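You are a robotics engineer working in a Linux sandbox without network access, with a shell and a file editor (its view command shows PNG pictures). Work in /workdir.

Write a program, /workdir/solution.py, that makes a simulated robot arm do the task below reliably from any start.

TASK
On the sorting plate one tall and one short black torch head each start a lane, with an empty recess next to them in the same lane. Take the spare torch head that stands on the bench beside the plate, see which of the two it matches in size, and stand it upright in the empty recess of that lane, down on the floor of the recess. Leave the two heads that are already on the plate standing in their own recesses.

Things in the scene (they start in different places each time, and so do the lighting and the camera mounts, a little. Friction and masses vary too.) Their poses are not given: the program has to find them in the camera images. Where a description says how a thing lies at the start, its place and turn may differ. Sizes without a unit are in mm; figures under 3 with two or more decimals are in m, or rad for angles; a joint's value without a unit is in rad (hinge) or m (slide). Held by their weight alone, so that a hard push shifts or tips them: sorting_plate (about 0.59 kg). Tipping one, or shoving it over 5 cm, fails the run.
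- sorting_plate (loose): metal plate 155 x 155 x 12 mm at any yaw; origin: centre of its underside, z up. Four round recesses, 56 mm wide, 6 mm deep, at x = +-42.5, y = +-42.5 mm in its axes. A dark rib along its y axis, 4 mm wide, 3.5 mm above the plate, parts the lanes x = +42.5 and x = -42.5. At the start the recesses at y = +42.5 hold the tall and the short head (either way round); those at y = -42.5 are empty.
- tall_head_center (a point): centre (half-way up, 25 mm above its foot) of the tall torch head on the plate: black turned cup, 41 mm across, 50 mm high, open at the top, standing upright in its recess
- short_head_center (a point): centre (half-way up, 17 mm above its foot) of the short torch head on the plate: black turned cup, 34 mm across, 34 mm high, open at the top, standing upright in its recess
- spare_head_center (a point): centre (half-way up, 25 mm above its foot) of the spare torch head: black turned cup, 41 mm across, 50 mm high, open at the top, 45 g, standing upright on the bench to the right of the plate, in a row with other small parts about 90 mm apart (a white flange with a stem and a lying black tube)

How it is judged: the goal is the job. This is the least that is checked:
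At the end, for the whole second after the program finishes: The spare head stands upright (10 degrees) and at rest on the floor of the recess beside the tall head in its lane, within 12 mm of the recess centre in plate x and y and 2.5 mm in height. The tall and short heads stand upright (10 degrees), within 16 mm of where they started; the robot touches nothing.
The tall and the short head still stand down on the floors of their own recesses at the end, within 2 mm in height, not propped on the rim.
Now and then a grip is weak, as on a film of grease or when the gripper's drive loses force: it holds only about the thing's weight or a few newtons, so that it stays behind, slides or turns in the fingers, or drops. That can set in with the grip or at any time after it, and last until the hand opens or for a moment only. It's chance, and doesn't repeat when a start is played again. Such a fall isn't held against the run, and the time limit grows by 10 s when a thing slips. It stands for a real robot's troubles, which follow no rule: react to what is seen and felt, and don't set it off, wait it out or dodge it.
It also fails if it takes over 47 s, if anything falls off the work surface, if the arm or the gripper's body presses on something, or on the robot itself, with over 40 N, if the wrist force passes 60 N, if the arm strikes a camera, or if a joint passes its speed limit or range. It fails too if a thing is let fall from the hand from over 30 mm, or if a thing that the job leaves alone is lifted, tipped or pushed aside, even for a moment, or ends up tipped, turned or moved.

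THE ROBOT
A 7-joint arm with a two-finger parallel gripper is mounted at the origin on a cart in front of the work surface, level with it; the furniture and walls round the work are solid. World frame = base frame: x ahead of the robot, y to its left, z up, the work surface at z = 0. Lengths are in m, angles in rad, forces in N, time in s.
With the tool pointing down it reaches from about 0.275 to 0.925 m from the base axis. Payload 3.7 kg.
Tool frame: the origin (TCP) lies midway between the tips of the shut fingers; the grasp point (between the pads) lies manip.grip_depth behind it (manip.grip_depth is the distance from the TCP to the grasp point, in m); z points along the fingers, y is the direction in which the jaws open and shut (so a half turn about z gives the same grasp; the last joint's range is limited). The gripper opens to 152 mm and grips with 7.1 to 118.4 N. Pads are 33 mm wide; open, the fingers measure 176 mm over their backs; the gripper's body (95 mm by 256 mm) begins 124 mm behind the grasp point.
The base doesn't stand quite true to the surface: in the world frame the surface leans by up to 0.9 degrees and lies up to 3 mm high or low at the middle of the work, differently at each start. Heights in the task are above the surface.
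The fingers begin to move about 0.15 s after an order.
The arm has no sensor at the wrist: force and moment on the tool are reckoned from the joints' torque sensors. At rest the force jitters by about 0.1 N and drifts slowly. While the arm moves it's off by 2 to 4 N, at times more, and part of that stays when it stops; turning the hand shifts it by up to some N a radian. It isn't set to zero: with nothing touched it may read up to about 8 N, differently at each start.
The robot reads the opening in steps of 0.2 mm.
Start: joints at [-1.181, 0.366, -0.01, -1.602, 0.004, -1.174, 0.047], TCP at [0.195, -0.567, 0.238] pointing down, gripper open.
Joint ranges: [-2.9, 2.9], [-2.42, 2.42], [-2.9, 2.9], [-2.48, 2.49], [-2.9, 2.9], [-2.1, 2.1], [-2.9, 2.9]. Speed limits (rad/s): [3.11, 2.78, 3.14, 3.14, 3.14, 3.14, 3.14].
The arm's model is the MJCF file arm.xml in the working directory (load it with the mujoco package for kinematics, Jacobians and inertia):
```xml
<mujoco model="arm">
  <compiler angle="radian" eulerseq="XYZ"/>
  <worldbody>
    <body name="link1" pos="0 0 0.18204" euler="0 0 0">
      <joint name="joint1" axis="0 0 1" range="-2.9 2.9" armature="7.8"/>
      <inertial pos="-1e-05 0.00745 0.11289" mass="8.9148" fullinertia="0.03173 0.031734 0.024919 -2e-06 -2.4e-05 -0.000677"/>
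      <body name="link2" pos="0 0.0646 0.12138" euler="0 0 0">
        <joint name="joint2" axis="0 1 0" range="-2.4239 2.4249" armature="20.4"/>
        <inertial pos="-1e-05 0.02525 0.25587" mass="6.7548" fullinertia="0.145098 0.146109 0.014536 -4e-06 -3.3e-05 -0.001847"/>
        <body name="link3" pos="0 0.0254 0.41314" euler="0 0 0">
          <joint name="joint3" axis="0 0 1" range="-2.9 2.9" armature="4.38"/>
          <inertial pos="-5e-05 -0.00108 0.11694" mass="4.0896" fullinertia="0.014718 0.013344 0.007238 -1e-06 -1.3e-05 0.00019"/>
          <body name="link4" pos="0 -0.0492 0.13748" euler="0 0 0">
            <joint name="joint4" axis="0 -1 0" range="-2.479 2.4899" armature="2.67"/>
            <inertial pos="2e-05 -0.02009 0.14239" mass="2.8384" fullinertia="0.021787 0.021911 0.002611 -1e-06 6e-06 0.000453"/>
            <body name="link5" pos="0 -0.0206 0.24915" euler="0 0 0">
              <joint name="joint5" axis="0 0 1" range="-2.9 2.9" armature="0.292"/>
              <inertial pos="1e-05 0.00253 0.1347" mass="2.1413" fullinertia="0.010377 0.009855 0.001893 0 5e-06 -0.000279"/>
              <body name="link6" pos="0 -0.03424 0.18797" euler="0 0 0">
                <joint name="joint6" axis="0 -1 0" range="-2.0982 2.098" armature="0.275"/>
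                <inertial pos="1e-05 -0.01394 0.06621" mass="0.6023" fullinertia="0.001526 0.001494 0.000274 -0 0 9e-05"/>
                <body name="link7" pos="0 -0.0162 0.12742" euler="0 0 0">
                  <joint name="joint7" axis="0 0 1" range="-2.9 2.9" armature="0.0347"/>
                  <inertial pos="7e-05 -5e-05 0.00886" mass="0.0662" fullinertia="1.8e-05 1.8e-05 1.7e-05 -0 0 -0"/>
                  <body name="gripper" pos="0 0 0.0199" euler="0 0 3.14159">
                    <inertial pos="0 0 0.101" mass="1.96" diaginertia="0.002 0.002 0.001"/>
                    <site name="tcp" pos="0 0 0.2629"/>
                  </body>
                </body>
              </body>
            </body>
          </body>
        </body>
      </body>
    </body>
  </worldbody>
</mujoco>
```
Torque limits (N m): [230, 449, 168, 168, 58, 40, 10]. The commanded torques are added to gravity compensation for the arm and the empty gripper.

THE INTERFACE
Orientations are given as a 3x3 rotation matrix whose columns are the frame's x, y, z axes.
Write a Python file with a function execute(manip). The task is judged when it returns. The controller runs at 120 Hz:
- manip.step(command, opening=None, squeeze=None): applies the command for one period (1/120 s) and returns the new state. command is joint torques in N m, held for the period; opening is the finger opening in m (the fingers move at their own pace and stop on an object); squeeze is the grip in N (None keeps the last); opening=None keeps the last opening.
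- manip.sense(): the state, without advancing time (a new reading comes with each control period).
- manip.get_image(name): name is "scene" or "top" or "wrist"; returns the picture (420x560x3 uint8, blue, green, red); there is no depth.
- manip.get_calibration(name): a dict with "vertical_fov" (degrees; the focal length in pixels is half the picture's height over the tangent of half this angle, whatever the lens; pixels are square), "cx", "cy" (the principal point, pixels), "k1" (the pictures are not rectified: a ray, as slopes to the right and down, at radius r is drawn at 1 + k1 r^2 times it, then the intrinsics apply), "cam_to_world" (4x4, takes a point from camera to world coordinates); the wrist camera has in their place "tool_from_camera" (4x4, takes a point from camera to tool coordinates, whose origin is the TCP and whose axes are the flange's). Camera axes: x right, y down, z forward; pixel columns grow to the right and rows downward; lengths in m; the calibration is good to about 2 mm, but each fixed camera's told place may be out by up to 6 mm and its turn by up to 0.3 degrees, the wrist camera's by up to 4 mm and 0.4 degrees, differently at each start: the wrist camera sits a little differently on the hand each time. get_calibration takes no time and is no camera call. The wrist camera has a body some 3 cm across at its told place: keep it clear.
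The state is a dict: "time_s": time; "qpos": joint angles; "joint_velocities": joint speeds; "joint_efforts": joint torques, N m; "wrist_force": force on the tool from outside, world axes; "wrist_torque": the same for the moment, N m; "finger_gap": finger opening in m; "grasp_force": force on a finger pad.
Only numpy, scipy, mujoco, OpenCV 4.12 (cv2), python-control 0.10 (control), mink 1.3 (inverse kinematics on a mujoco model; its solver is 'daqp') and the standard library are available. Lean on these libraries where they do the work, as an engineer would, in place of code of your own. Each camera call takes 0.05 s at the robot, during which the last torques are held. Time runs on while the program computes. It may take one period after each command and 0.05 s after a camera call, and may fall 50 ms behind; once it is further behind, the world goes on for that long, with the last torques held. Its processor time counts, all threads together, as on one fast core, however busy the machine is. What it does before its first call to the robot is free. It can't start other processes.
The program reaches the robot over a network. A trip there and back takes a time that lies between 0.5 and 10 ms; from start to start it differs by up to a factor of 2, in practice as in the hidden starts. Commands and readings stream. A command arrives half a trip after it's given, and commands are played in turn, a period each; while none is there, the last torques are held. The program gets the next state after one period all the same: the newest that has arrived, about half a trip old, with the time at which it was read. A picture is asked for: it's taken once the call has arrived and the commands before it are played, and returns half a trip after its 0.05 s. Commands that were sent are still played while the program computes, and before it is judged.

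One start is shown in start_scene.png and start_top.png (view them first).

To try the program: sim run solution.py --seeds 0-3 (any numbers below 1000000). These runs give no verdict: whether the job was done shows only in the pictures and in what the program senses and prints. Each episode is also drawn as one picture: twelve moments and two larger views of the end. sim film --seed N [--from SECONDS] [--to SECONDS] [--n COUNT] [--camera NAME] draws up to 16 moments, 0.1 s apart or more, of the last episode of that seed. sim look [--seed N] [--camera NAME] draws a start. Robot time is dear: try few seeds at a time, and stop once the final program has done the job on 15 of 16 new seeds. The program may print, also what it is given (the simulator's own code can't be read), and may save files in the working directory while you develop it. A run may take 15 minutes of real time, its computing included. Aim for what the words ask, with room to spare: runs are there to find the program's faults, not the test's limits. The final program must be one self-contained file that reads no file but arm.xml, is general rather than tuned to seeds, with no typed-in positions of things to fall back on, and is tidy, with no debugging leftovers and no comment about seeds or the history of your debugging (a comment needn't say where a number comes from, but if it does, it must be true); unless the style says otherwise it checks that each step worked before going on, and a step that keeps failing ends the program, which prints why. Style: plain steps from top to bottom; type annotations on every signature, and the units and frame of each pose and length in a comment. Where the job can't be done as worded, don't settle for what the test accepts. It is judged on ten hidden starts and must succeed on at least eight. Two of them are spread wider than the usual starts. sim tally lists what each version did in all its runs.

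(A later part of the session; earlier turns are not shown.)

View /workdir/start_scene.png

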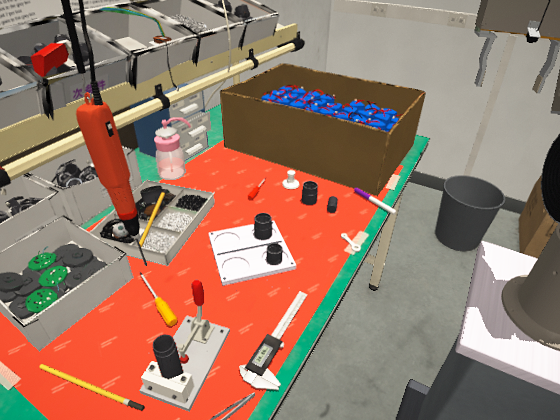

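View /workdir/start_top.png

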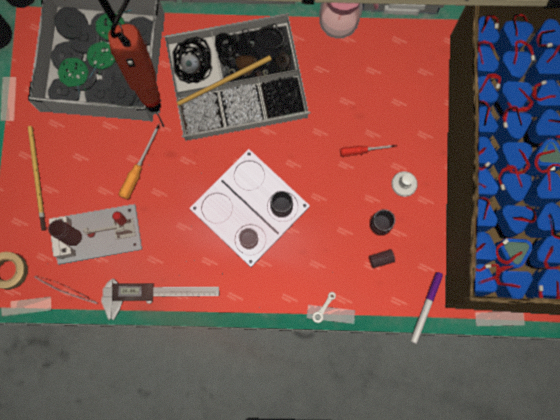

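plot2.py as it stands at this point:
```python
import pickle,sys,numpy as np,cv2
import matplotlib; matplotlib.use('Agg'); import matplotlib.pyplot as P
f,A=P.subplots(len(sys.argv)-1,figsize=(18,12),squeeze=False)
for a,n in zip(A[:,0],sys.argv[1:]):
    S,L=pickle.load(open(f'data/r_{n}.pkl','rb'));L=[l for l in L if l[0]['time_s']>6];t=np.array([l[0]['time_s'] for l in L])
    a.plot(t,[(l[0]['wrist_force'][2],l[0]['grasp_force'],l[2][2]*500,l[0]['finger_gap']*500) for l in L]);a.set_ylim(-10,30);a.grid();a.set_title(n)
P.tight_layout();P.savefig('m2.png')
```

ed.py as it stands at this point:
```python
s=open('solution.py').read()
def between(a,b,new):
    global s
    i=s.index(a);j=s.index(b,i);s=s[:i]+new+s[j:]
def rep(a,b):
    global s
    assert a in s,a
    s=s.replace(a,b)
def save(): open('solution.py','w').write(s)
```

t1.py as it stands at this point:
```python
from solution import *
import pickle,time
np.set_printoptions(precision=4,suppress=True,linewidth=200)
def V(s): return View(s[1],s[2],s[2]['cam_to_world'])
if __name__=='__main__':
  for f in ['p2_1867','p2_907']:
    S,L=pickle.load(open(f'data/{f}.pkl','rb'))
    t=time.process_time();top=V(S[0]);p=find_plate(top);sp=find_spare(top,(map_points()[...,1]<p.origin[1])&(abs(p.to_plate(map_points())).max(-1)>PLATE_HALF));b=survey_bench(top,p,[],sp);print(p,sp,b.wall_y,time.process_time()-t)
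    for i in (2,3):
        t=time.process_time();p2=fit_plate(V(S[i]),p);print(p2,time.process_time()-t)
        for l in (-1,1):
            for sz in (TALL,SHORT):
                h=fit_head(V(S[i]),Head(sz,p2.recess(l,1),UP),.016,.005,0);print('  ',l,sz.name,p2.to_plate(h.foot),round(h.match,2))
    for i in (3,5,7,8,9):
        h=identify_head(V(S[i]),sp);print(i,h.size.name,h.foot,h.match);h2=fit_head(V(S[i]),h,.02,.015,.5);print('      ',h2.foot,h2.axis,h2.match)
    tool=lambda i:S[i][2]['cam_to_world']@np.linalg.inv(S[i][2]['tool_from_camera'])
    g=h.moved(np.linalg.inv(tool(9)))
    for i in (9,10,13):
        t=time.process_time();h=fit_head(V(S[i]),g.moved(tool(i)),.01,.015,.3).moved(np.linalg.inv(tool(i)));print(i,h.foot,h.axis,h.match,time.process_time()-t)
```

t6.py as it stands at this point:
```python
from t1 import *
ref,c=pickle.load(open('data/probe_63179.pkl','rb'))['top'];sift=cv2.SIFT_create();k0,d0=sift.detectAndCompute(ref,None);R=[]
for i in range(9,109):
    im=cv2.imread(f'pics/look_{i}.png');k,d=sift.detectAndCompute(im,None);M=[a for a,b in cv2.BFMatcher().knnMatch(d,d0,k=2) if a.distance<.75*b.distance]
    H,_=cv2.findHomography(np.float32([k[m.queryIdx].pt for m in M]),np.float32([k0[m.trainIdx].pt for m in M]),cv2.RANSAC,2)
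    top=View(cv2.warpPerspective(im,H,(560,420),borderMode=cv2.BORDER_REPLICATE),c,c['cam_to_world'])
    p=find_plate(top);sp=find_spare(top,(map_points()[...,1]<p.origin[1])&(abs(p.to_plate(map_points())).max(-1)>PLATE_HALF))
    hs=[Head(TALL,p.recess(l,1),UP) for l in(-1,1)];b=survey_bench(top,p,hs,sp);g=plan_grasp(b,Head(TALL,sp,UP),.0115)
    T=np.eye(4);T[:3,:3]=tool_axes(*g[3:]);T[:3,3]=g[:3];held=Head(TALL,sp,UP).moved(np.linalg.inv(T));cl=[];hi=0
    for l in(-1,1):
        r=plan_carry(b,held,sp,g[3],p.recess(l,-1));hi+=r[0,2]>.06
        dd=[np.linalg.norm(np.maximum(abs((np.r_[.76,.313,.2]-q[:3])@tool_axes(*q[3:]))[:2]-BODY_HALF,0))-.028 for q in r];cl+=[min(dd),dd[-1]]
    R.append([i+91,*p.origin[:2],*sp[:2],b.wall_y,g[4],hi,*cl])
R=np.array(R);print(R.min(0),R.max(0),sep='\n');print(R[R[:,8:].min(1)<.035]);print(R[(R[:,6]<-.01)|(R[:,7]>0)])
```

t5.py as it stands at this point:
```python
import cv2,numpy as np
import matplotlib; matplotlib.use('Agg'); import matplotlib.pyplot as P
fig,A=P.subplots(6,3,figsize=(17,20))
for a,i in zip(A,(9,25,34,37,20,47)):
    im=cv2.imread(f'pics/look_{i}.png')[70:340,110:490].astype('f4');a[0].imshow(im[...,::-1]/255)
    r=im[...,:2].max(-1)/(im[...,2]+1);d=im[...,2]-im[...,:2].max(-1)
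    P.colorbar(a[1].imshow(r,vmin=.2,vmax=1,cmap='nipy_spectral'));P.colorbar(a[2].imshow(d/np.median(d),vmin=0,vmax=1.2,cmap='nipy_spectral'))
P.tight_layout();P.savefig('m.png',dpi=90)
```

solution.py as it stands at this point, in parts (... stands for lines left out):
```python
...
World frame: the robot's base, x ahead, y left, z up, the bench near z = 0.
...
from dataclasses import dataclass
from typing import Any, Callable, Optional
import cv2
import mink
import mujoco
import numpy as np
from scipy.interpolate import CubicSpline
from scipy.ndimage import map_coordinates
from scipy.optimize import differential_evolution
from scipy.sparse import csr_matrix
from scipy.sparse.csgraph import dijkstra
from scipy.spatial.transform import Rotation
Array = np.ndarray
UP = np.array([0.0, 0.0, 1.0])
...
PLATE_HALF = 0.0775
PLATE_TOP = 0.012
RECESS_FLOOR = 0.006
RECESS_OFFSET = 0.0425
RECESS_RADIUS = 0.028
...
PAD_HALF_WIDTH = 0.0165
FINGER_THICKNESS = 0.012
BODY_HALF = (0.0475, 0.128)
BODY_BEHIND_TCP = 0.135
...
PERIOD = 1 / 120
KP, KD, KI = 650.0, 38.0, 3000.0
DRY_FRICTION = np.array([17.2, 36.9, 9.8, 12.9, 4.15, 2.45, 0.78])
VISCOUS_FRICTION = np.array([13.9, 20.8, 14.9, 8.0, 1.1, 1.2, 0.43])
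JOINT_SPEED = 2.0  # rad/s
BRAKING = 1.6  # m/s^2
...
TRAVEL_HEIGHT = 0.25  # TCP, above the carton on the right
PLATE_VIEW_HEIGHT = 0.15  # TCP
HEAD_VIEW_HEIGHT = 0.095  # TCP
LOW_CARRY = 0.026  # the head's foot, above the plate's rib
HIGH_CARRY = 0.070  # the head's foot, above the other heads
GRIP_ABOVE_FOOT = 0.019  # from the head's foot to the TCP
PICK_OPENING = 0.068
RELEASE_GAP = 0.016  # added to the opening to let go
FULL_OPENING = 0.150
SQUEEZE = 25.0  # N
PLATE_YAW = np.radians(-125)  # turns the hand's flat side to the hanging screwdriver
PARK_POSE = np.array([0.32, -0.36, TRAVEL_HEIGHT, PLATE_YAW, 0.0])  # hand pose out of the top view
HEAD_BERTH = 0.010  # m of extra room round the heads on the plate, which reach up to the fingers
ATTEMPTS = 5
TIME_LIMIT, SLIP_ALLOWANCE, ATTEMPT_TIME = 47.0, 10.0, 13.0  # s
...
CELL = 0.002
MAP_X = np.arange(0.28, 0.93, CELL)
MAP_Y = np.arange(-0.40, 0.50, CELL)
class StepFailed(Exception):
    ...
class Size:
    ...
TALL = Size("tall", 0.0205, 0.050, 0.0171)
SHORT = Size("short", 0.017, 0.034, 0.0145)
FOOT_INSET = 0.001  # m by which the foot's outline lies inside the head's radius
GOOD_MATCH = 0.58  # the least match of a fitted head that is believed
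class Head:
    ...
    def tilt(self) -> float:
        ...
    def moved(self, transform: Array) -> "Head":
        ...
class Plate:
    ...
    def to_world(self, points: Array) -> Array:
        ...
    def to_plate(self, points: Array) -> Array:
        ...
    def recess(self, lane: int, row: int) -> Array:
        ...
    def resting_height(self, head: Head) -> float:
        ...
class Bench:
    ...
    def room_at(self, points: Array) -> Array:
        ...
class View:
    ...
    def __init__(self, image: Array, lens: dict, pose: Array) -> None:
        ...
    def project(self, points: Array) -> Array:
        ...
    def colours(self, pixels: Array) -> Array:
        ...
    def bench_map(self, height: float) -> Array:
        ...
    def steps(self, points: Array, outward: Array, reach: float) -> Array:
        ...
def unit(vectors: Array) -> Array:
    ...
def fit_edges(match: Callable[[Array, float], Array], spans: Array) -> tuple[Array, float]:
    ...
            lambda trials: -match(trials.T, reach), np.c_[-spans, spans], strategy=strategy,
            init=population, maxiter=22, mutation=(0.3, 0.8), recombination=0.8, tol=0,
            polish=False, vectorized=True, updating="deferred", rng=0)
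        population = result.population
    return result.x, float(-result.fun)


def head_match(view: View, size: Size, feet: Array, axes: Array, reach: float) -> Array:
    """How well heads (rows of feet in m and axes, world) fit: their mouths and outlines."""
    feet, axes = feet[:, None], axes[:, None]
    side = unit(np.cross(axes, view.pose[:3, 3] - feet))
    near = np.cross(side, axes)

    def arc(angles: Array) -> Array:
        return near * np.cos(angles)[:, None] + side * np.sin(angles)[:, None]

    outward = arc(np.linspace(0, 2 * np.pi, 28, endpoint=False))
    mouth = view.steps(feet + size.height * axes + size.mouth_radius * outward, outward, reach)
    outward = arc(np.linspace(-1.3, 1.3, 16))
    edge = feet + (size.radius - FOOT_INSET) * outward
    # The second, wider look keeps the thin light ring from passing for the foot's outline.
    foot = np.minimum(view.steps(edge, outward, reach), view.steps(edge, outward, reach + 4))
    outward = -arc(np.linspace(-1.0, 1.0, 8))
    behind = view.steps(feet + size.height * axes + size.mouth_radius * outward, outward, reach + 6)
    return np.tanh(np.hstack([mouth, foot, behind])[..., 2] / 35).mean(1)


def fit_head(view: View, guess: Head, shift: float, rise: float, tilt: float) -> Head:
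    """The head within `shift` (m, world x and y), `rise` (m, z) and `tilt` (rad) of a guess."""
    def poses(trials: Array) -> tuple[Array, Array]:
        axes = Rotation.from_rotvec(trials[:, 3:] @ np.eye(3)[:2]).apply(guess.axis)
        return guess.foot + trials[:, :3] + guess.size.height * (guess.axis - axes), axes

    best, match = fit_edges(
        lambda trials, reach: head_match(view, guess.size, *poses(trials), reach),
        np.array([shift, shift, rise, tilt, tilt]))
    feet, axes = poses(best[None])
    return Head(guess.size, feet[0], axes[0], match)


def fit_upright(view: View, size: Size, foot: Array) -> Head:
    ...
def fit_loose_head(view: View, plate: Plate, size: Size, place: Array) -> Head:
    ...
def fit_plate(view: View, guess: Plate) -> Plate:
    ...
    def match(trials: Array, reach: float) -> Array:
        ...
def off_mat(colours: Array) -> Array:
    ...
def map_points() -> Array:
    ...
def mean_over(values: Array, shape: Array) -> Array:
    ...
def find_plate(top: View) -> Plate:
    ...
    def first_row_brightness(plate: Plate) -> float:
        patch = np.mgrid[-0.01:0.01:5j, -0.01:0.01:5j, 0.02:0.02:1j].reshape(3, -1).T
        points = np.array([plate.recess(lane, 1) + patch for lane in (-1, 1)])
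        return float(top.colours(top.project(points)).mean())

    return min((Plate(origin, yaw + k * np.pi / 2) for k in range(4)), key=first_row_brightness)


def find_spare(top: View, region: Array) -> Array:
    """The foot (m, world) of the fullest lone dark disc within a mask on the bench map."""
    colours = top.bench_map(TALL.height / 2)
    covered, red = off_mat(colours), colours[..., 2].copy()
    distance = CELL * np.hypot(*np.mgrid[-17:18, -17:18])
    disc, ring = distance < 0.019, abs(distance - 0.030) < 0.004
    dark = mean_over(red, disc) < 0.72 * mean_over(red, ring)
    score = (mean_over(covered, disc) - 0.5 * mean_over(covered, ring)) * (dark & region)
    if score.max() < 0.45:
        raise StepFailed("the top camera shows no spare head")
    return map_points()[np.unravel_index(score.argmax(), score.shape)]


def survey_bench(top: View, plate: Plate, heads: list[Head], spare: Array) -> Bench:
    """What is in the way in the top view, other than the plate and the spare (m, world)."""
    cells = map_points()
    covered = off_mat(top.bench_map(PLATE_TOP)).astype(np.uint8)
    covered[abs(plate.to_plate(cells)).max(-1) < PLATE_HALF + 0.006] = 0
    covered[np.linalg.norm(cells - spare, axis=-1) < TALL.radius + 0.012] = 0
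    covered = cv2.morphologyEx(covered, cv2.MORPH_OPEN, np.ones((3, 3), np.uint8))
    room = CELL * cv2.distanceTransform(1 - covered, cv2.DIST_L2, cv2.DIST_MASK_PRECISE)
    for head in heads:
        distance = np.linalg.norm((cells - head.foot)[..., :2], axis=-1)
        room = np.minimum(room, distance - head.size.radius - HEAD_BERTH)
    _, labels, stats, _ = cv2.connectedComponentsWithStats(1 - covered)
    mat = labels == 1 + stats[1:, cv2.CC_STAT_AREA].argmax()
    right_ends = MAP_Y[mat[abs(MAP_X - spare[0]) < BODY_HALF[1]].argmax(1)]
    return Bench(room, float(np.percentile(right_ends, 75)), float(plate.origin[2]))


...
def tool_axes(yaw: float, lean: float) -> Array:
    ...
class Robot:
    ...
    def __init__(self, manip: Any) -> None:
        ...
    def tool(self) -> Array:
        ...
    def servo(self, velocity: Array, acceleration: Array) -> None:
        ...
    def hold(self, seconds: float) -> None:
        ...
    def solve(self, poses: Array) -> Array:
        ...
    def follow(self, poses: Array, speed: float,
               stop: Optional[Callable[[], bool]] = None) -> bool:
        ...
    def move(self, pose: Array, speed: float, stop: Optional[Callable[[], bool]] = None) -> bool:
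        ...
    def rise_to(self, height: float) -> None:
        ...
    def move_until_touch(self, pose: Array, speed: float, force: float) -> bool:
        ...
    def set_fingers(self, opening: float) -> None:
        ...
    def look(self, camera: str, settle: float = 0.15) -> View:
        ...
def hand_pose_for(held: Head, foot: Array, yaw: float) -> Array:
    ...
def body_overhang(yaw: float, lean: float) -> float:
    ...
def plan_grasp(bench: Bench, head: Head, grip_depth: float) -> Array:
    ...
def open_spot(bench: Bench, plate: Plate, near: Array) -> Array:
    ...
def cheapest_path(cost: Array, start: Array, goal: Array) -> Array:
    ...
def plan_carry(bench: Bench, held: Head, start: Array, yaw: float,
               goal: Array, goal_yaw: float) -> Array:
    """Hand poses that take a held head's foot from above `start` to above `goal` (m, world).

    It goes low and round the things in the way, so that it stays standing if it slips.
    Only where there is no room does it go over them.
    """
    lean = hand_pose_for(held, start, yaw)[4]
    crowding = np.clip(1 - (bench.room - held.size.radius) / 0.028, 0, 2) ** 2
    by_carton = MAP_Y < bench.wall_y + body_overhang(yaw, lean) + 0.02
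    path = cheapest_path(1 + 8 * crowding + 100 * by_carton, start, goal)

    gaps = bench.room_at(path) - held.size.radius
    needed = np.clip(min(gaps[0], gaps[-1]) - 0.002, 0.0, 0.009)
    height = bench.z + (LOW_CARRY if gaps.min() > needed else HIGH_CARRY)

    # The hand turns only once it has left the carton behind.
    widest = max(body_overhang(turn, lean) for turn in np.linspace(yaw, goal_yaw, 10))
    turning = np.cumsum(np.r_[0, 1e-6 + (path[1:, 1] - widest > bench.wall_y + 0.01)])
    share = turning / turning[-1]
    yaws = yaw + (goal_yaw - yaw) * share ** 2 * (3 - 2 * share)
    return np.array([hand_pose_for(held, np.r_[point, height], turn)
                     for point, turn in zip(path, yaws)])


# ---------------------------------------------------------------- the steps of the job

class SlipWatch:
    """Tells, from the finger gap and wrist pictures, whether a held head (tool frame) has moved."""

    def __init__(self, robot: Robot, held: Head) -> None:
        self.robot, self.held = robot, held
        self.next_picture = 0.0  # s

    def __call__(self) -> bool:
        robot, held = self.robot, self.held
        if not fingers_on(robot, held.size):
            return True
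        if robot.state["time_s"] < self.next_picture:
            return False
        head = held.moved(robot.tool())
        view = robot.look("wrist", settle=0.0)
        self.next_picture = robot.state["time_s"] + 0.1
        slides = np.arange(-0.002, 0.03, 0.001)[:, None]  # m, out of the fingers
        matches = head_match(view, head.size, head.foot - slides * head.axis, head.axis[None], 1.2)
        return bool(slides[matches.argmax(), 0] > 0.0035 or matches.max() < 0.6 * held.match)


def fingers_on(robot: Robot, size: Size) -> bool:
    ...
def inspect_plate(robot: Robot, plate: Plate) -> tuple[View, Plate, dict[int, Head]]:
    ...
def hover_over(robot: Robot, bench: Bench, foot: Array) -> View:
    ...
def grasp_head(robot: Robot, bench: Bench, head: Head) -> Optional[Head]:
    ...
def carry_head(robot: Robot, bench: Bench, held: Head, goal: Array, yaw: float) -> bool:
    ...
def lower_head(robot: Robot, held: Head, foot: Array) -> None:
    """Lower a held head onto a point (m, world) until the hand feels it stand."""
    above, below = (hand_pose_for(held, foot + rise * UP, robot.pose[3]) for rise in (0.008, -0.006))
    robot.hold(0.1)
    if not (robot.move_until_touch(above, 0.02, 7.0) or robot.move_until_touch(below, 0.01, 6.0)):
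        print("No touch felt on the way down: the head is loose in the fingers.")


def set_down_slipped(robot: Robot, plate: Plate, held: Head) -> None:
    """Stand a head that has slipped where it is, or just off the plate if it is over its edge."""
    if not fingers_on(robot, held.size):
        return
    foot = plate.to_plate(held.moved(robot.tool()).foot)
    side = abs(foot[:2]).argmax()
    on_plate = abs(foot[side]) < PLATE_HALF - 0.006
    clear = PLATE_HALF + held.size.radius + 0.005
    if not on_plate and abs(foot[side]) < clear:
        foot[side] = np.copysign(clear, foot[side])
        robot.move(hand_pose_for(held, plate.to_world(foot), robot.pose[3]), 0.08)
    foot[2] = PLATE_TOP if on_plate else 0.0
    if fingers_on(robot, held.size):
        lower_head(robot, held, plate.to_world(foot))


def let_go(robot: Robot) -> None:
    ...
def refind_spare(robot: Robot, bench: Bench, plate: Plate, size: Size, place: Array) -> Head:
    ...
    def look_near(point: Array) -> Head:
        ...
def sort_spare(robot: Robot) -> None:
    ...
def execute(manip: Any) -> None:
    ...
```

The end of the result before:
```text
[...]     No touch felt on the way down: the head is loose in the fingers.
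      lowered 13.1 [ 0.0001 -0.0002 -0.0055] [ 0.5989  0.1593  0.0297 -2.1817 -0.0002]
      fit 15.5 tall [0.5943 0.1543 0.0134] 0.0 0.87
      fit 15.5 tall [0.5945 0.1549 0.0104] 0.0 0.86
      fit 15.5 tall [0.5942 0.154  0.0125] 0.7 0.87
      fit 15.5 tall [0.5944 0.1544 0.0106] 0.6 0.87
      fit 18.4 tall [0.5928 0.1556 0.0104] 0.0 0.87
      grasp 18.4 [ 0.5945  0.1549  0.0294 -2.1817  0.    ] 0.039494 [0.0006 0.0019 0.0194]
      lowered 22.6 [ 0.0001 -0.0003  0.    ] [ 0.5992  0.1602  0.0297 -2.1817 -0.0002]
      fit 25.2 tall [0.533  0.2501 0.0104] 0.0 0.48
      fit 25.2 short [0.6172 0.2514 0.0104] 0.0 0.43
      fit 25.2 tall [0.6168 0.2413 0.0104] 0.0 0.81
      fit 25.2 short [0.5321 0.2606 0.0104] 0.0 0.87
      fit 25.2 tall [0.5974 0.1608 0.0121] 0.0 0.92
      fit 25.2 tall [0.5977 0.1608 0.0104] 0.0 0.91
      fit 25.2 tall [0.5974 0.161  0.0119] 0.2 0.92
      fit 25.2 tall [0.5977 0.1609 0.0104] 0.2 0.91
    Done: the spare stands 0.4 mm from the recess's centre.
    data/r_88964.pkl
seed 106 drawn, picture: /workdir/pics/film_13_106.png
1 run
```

```bash
cd /workdir; sim film --seed 110 --from 19.1 --to 21.4 --n 12 --camera wrist; python3 plot2.py 43538 58881 88964; python3 -c "
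import pickle,cv2,numpy as np
S,L=pickle.load(open('data/r_43538.pkl','rb'))
W=[s for s in S if 10<s[3]['time_s']<19][:7]+[S[-1]]
I=[cv2.putText(cv2.resize(s[1][70:320,180:430],None,fx=1.7,fy=1.7),'%.2f'%s[3]['time_s'],(5,20),0,.7,(0,255,0)) for s in W]
cv2.imwrite('m.png',np.vstack([np.hstack(I[:4]),np.hstack(I[4:])]))"
```

View /workdir/m.png

View /workdir/m2.png

```text
picture: /workdir/pics/part_0_110.png
Traceback (most recent call last):
  File "<string>", line 6, in <module>
    cv2.imwrite('m.png',np.vstack([np.hstack(I[:4]),np.hstack(I[4:])]))
                        ~~~~~~~~~^^^^^^^^^^^^^^^^^^^^^^^^^^^^^^^^^^^^^
ValueError: all the input array dimensions except for the concatenation axis must match exactly, but along dimension 1, the array at index 0 has size 1700 and the array at index 1 has size 1275
```

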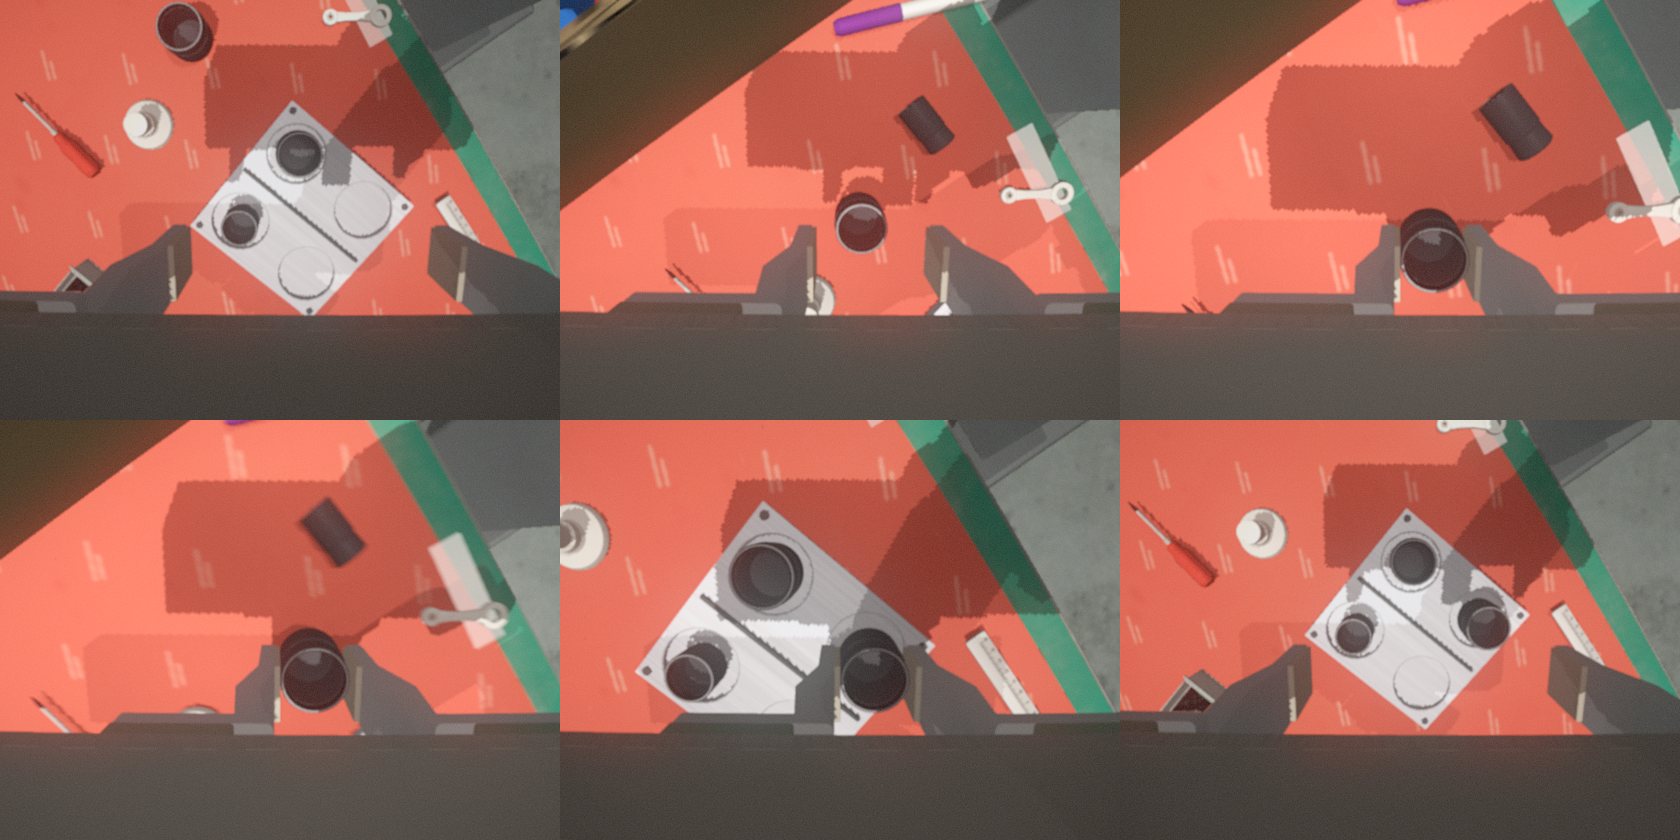

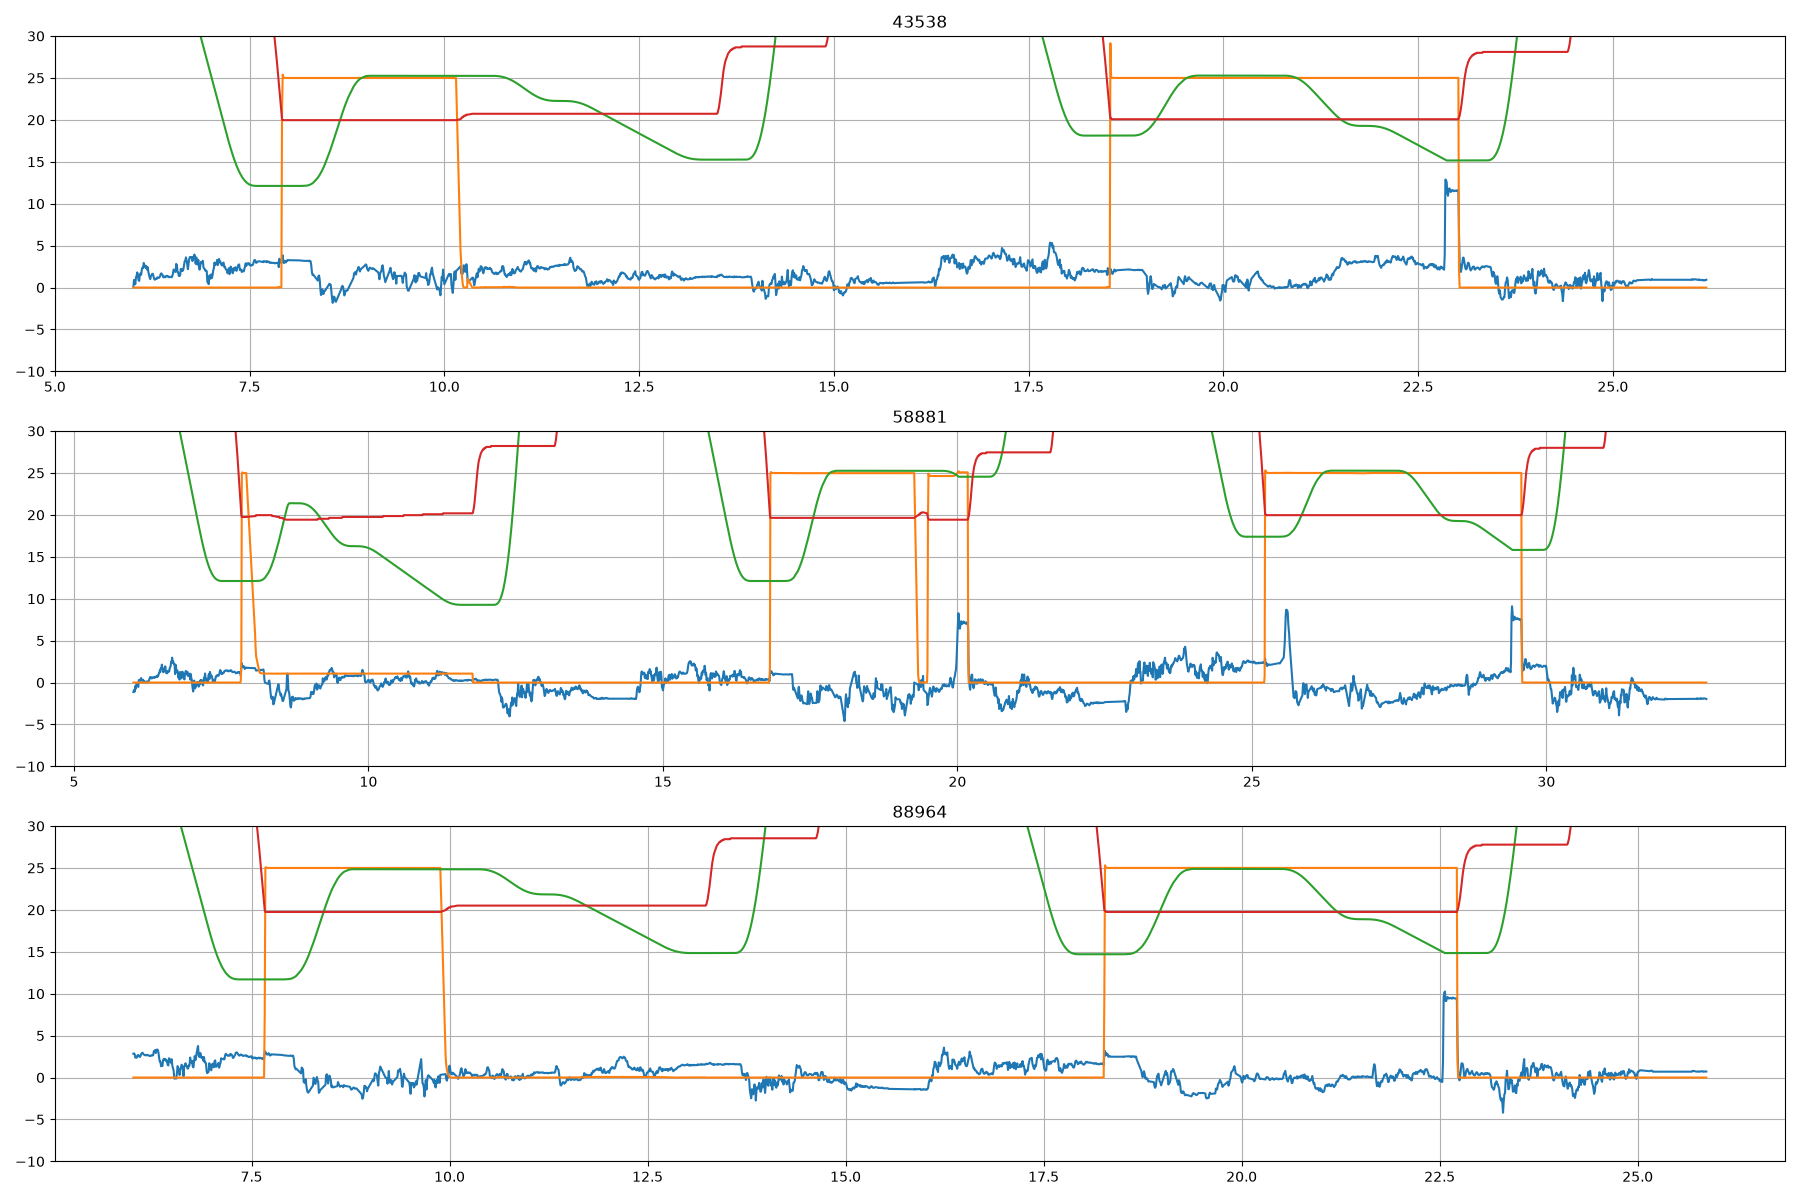

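```bash
cd /workdir; python3 - <<'E'
from ed import *
rep('''        if not fingers_on(robot, held.size):
            return True''','''        if not fingers_on(robot, held.size) or robot.state["grasp_force"] < 0.08 * SQUEEZE:
            return True''')
rep("Tells, from the finger gap and wrist pictures, whether a held head (tool frame) has moved.","Tells, from the fingers and from wrist pictures, whether a held head (tool frame) slips.")
between("    if not (robot.move_until_touch(above",'        print("No touch','''    touched = robot.pose[2] > above[2] and robot.move_until_touch(above, 0.02, 7.0)
    if not touched and not robot.move_until_touch(below, 0.01, 6.0):
''')
save()
E
mk(){ (sed 's/0.08 \* SQUEEZE/-1/' solution.py; cat wrap.py inj.py; echo "EDGE=$1;DUR=$2") > dev.py; }
mk 0.078 0.15; sim run dev.py --seeds 128 | tail -n +10; mk 0.062 0.2; sim run dev.py --seeds 137 | tail -n +10
```

```text
    The spare matches the tall head.
      fit 8.2 tall [ 0.5347 -0.1056  0.0013] 0.0 0.71
      grasp 8.2 [ 0.538  -0.1056  0.0203 -1.7453  0.    ] 0.039494 [0.0009 0.0035 0.0193]
    The head slipped: setting it down to grip it afresh.
    No touch felt on the way down: the head is loose in the fingers.
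      lowered 11.8 [ 0.0001 -0.0002 -0.0056] [ 0.5381 -0.1051  0.0146 -1.7453 -0.0001]
      fit 14.3 tall [ 0.535  -0.1077  0.0152] 0.0 0.75
      fit 14.3 tall [ 0.5349 -0.1049  0.0013] 0.0 0.72
      fit 14.3 tall [ 0.5348 -0.1075  0.0136] 0.4 0.75
      fit 14.3 tall [ 0.5346 -0.1058  0.0015] 2.1 0.73
      fit 17.1 tall [ 0.5316 -0.1051  0.0013] 0.0 0.72
      grasp 17.2 [ 0.5349 -0.1049  0.0203 -1.7453  0.    ] 0.039277 [-0.      0.0035  0.0193]
      INJECT 19.35
    The head slipped: setting it down to grip it afresh.
      fit 22.2 tall [0.577  0.0867 0.014 ] 0.0 0.79
      fit 22.2 tall [0.5779 0.0889 0.0013] 0.0 0.76
      fit 22.2 tall [0.5766 0.0877 0.0089] 1.4 0.81
      fit 22.2 tall [0.5766 0.0887 0.0018] 2.0 0.8
      fit 25.0 tall [0.5753 0.0908 0.0013] 0.0 0.77
      grasp 25.1 [ 0.5779  0.0889  0.0203 -2.1817  0.    ] 0.039710999999999996 [0.     0.0035 0.0194]
      lowered 29.2 [ 0.0002 -0.0004  0.0002] [ 0.5863  0.1512  0.0267 -2.1817 -0.0005]
      fit 31.9 tall [0.5622 0.2747 0.0076] 0.0 0.53
      fit 31.9 short [0.6408 0.2257 0.0076] 0.0 0.33
      fit 31.9 tall [0.6305 0.2237 0.0076] 0.0 0.83
      fit 31.9 short [0.5626 0.2707 0.0076] 0.0 0.65
      fit 31.9 tall [0.5833 0.1536 0.0117] 0.0 0.86
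      fit 31.9 tall [0.5836 0.1538 0.0076] 0.0 0.85
      fit 31.9 tall [0.5943 0.1534 0.0093] 12.2 0.91
      fit 31.9 tall [0.594  0.1533 0.0119] 12.2 0.91
    Done: the spare stands 0.7 mm from the recess's centre.
    data/r_67310.pkl
seed 128 drawn, picture: /workdir/pics/film_14_128.png
1 run
    The spare matches the tall head.
      fit 7.8 tall [ 0.4431 -0.0985  0.0007] 0.0 0.9
      grasp 7.9 [ 0.4461 -0.098   0.0197 -1.5708  0.    ] 0.039710999999999996 [0.0008 0.0032 0.0192]
      INJECT 9.8833
    The head slipped: setting it down to grip it afresh.
      lowered 11.6 [0.0003 0.0004 0.0256] [ 0.5427  0.018   0.0448 -1.9203 -0.0002]
      fit 14.1 tall [0.5325 0.007  0.0056] 0.0 0.96
      fit 14.1 tall [0.5328 0.0077 0.0007] 0.0 0.96
      fit 14.1 tall [0.5325 0.0067 0.0069] 0.2 0.96
      fit 14.1 tall [0.5328 0.0074 0.0008] 0.4 0.96
      fit 16.9 tall [0.5303 0.0091 0.0007] 0.0 0.93
      grasp 16.9 [ 0.5328  0.0077  0.0197 -2.1817  0.    ] 0.040145 [0.0003 0.0032 0.0193]
      lowered 21.7 [ 0.0001 -0.0004  0.0001] [ 0.6577  0.107   0.026  -2.1817 -0.0012]
      fit 24.3 tall [0.5333 0.1093 0.007 ] 0.0 0.59
      fit 24.3 short [0.5894 0.1763 0.007 ] 0.0 0.36
      fit 24.3 tall [0.5949 0.1681 0.007 ] 0.0 0.97
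      fit 24.3 short [0.5337 0.1076 0.007 ] 0.0 0.93
      fit 24.3 tall [0.6541 0.1078 0.0106] 0.0 0.92
      fit 24.3 tall [0.6549 0.1084 0.007 ] 0.0 0.92
      fit 24.3 tall [0.6538 0.1078 0.0066] 1.7 0.92
      fit 24.3 tall [0.6555 0.1072 0.0076] 1.5 0.92
    Done: the spare stands 0.1 mm from the recess's centre.
    data/r_52954.pkl
seed 137 drawn, picture: /workdir/pics/film_15_137.png
1 run
```

```bash
cd /workdir; python3 -c "
import pickle,cv2,numpy as np
S,L=pickle.load(open('data/r_67310.pkl','rb'))
k=max(i for i,s in enumerate(S) if s[3]['time_s']<11)
W=[S[i] for i in (1,2,3,k-1,k,-1)];print([s[3]['grasp_force'] for s in W])
I=[cv2.putText(cv2.resize(s[1][80:320,180:420],None,fx=2.3,fy=2.3,interpolation=cv2.INTER_CUBIC),'%.2f'%s[3]['time_s'],(5,20),0,.7,(0,255,0)) for s in W]
cv2.imwrite('m.png',np.vstack([np.hstack(I[:3]),np.hstack(I[3:])]))"
```

View /workdir/m.png

```text
[0.0, 0.0, 24.981157106972837, 2.9748252151242127, 2.9765514213067945, 0.0]
```

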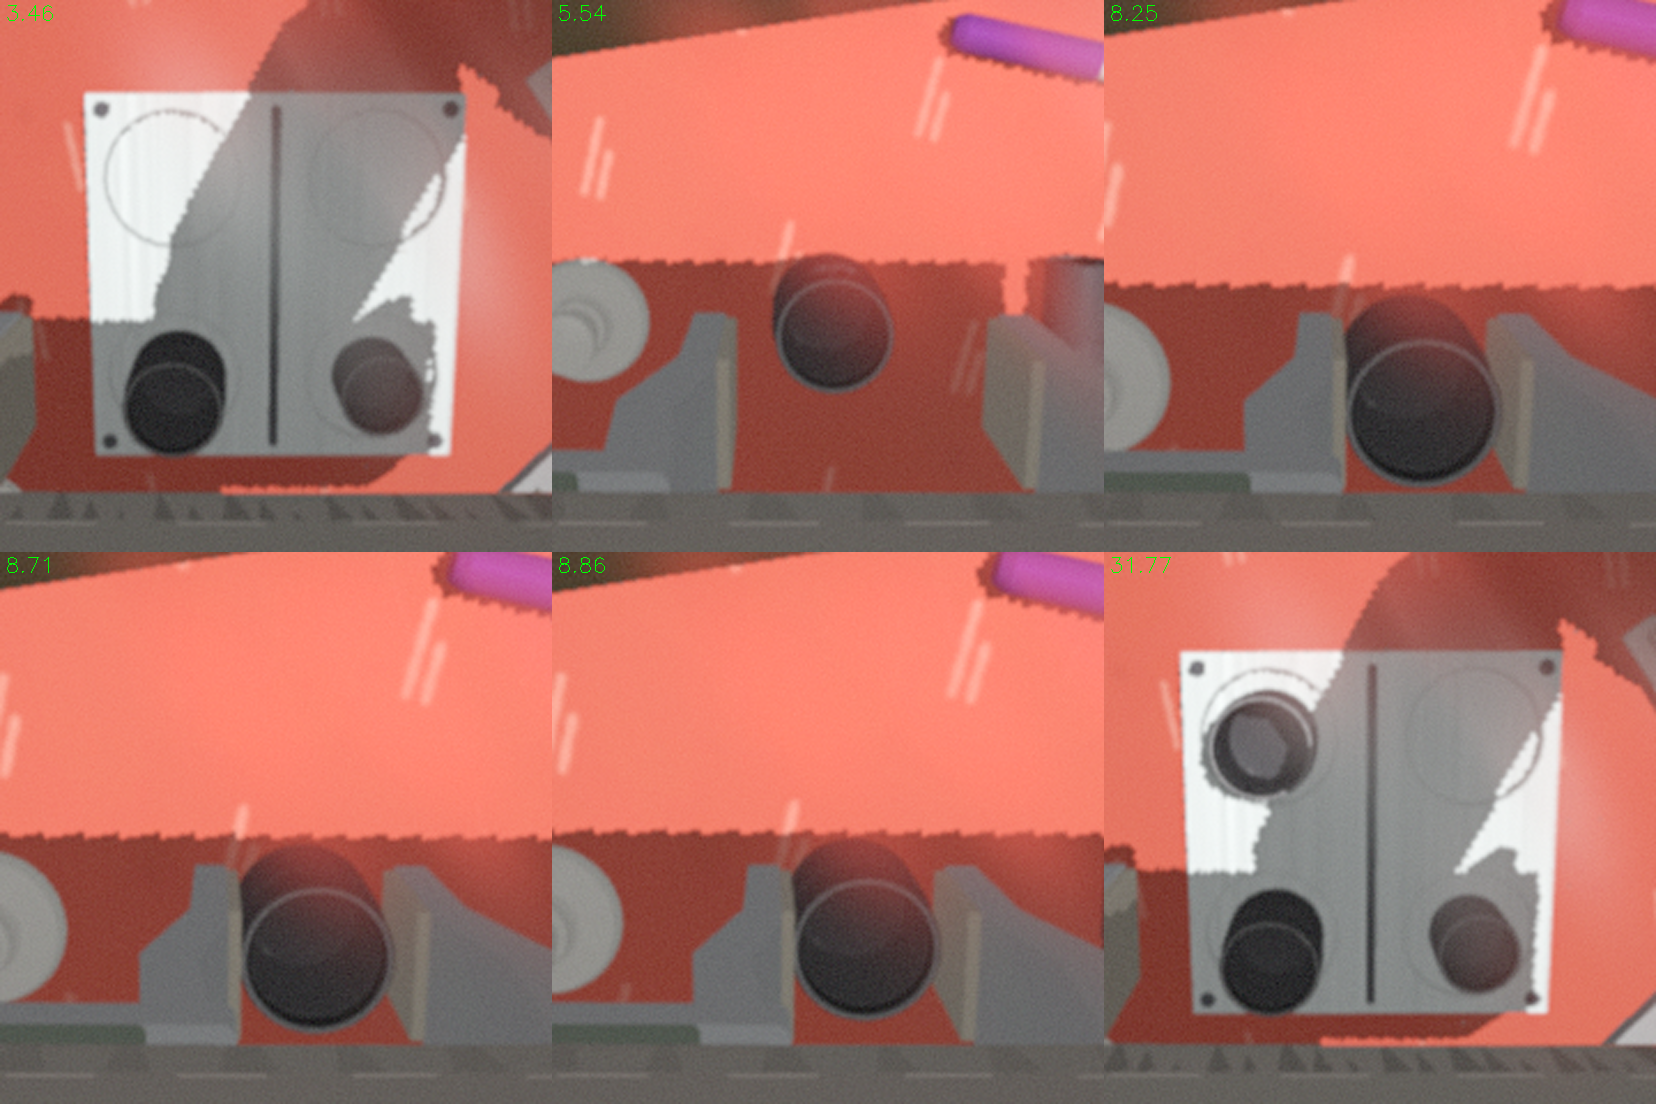

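```bash
cd /workdir; python3 - <<'E'
from ed import *
between("def find_spare","def survey_bench",'''def find_spare(top: View, region: Array) -> Array:
    """The foot (m, world) of the clearest head-sized dark disc within a mask on the bench map."""
    red = cv2.GaussianBlur(top.bench_map(TALL.height / 2)[..., 2], (3, 3), 0)

    def around(radius: float) -> Array:
        angles = np.linspace(0, 2 * np.pi, 16, endpoint=False)
        offsets = np.rint(radius / CELL * np.c_[np.cos(angles), np.sin(angles)]).astype(int)
        return np.array([np.roll(red, offset, (0, 1)) for offset in offsets])

    contrast = 1 - around(0.017) / (around(0.029) + 1)
    score = np.sort(contrast, axis=0)[2] * region  # dark in all but two directions
    if score.max() < 0.06:
        raise StepFailed("the top camera shows no spare head")
    return map_points()[np.unravel_index(score.argmax(), score.shape)]


''')
rep("def head_match(view: View, size: Size, feet: Array, axes: Array, reach: float) -> Array:","def head_match(view: View, size: Size, feet: Array, axes: Array, reach: float,\n               full_step: float = 35.0) -> Array:")
between('    """How well heads (rows','    feet, axes = feet[:, None]','''    """How well the mouths and outlines of heads (rows of feet in m and axes, world) fit a view.

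    An edge counts almost fully once it is a step of more than `full_step` grey levels.
    """
''')
rep("[..., 2] / 35)","[..., 2] / full_step)")
rep("    best, match = fit_edges(\n","    best, _ = fit_edges(\n")
rep("    return Head(guess.size, feet[0], axes[0], match)","""    # Shade or a smudged lens leaves faint edges, which must not count against the best fit.
    match = head_match(view, guess.size, feet, axes, 1.2, full_step=14.0)
    return Head(guess.size, feet[0], axes[0], float(match[0]))""")
rep("head.foot - slides * head.axis, head.axis[None], 1.2)","head.foot - slides * head.axis, head.axis[None],\n                             1.2, full_step=14.0)")
save()
E
cat > t8.py <<'E'
from t1 import *
import glob
def smudge(im,uv,a,s=30):
    y,x=np.mgrid[:420,:560];w=(a*np.exp(-((x-uv[0])**2+(y-uv[1])**2)/2/s**2))[...,None]
    return np.clip(im*(1-w)+w*cv2.GaussianBlur(im,(0,0),20)*1.05+np.sqrt(w)*np.random.randn(420,560,3)*3,0,255).astype('u1')
c=pickle.load(open('data/probe_63179.pkl','rb'))['top'][1];O=[];bad={.5:0,.7:0};pb=0
for i in range(9,109):
    im=cv2.imread(f'pics/look_{i}.png');top=View(im,c,c['cam_to_world']);p=find_plate(top);reg=(map_points()[...,1]<p.origin[1])&(abs(p.to_plate(map_points())).max(-1)>PLATE_HALF)
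    sp=find_spare(top,reg);uv=top.project(sp+.025*UP);O.append(cv2.resize(cv2.getRectSubPix(im,(40,40),tuple(uv)),None,fx=2,fy=2))
    for a in bad:
        s2=find_spare(View(smudge(im,uv,a),c,top.pose),reg)
        if np.linalg.norm(s2-sp)>.012: bad[a]+=1;i<30 and print(i,a,s2)
    try:
        p2=find_plate(View(smudge(im,top.project(p.recess(1,1)),.7),c,top.pose));assert np.linalg.norm(p2.recess(1,1)-p.recess(1,1))<.012
    except Exception as e: pb+=1
print(bad,pb);cv2.imwrite('m.png',np.vstack([np.hstack(O[i:i+20]) for i in range(0,100,20)]))
for f in glob.glob('data/r_*'):
    S,L=pickle.load(open(f,'rb'));v=V(S[1]);p=fit_plate(v,find_plate(V(S[0])));e=V(S[-1]);p2=fit_plate(e,p)
    print(f,np.array([[fit_upright(v,z,p.recess(l,1)).match for z in (TALL,SHORT)] for l in(-1,1)]).round(2).ravel(),'end',[(round(h.match,2),round(h.tilt(),2)) for h in [fit_loose_head(e,p2,TALL,p2.recess(l,-1)) for l in(-1,1)]],'plate moved',p2.origin-p.origin)
E
python3 t8.py
```

View /workdir/m.png

```text
9 0.5 [ 0.816 -0.384  0.   ]
9 0.7 [ 0.816 -0.384  0.   ]
10 0.5 [ 0.91  -0.278  0.   ]
10 0.7 [ 0.91  -0.278  0.   ]
11 0.5 [ 0.466 -0.286  0.   ]
11 0.7 [ 0.466 -0.286  0.   ]
12 0.7 [ 0.432 -0.246  0.   ]
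13 0.5 [ 0.634 -0.384  0.   ]
13 0.7 [ 0.634 -0.384  0.   ]
14 0.5 [ 0.638 -0.376  0.   ]
14 0.7 [ 0.638 -0.376  0.   ]
15 0.5 [ 0.44  -0.244  0.   ]
15 0.7 [ 0.44  -0.244  0.   ]
16 0.5 [ 0.68  -0.382  0.   ]
16 0.7 [ 0.68  -0.382  0.   ]
17 0.5 [ 0.496 -0.368  0.   ]
17 0.7 [ 0.496 -0.366  0.   ]
18 0.7 [ 0.594 -0.37   0.   ]
19 0.5 [ 0.424 -0.254  0.   ]
19 0.7 [ 0.424 -0.254  0.   ]
20 0.5 [ 0.444 -0.288  0.   ]
20 0.7 [ 0.444 -0.288  0.   ]
21 0.5 [ 0.58  -0.382  0.   ]
21 0.7 [ 0.58  -0.382  0.   ]
22 0.7 [ 0.53 -0.35  0.  ]
23 0.5 [ 0.446 -0.266  0.   ]
23 0.7 [ 0.446 -0.266  0.   ]
24 0.5 [ 0.694 -0.382  0.   ]
24 0.7 [ 0.694 -0.382  0.   ]
25 0.5 [ 0.472 -0.382  0.   ]
25 0.7 [ 0.472 -0.382  0.   ]
26 0.5 [ 0.72  -0.382  0.   ]
26 0.7 [ 0.72  -0.382  0.   ]
27 0.7 [ 0.688 -0.346  0.   ]
28 0.7 [ 0.636 -0.338  0.   ]
29 0.5 [ 0.718 -0.34   0.   ]
29 0.7 [ 0.718 -0.34   0.   ]
{0.5: 81, 0.7: 100} 0
data/r_25493.pkl [0.95 0.99 0.98 0.37] end [(0.29, 0.96), (0.98, 0.0)] plate moved [-0.0001 -0.      0.0004]
data/r_68826.pkl [0.67 0.93 0.98 0.37] end [(0.55, 1.0), (0.97, 0.0)] plate moved [-0.      0.0002  0.0001]
data/r_58881.pkl [0.7  1.   1.   0.38] end [(0.32, 0.43), (1.0, 0.0)] plate moved [0.0002 0.     0.0001]
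data/r_88964.pkl [0.63 0.99 0.97 0.5 ] end [(0.31, 0.58), (1.0, 0.0)] plate moved [ 0.0001  0.     -0.0001]
data/r_3405.pkl [0.98 0.36 0.73 1.  ] end [(0.99, 0.0), (0.26, 0.75)] plate moved [ 0.0001 -0.      0.0003]
data/r_81764.pkl [0.98 0.4  0.66 0.99] end [(0.99, 0.0), (0.27, 0.76)] plate moved [-0.0001  0.0001  0.0001]
data/r_43538.pkl [0.98 0.37 0.75 1.  ] end [(0.98, 0.0), (0.51, 1.18)] plate moved [-0.0002  0.     -0.0001]
data/r_87501.pkl [0.98 0.35 0.7  1.  ] end [(0.99, 0.0), (0.23, 0.9)] plate moved [-0.0001 -0.0001  0.0007]
data/r_35217.pkl [0.74 1.   0.98 0.55] end [(0.41, 0.84), (1.0, 0.0)] plate moved [0.0001 0.0002 0.0004]
data/r_67310.pkl [0.59 0.85 0.97 0.36] end [(0.49, 1.1), (0.97, 0.0)] plate moved [-0.0001 -0.0001  0.0003]
data/r_17001.pkl [1.   0.41 0.65 1.  ] end [(1.0, 0.0), (0.43, 0.49)] plate moved [-0.0001 -0.0001  0.0002]
data/r_52954.pkl [0.77 0.99 1.   0.41] end [(0.42, 0.23), (0.93, 0.0)] plate moved [ 0.0001 -0.0001  0.0003]
```

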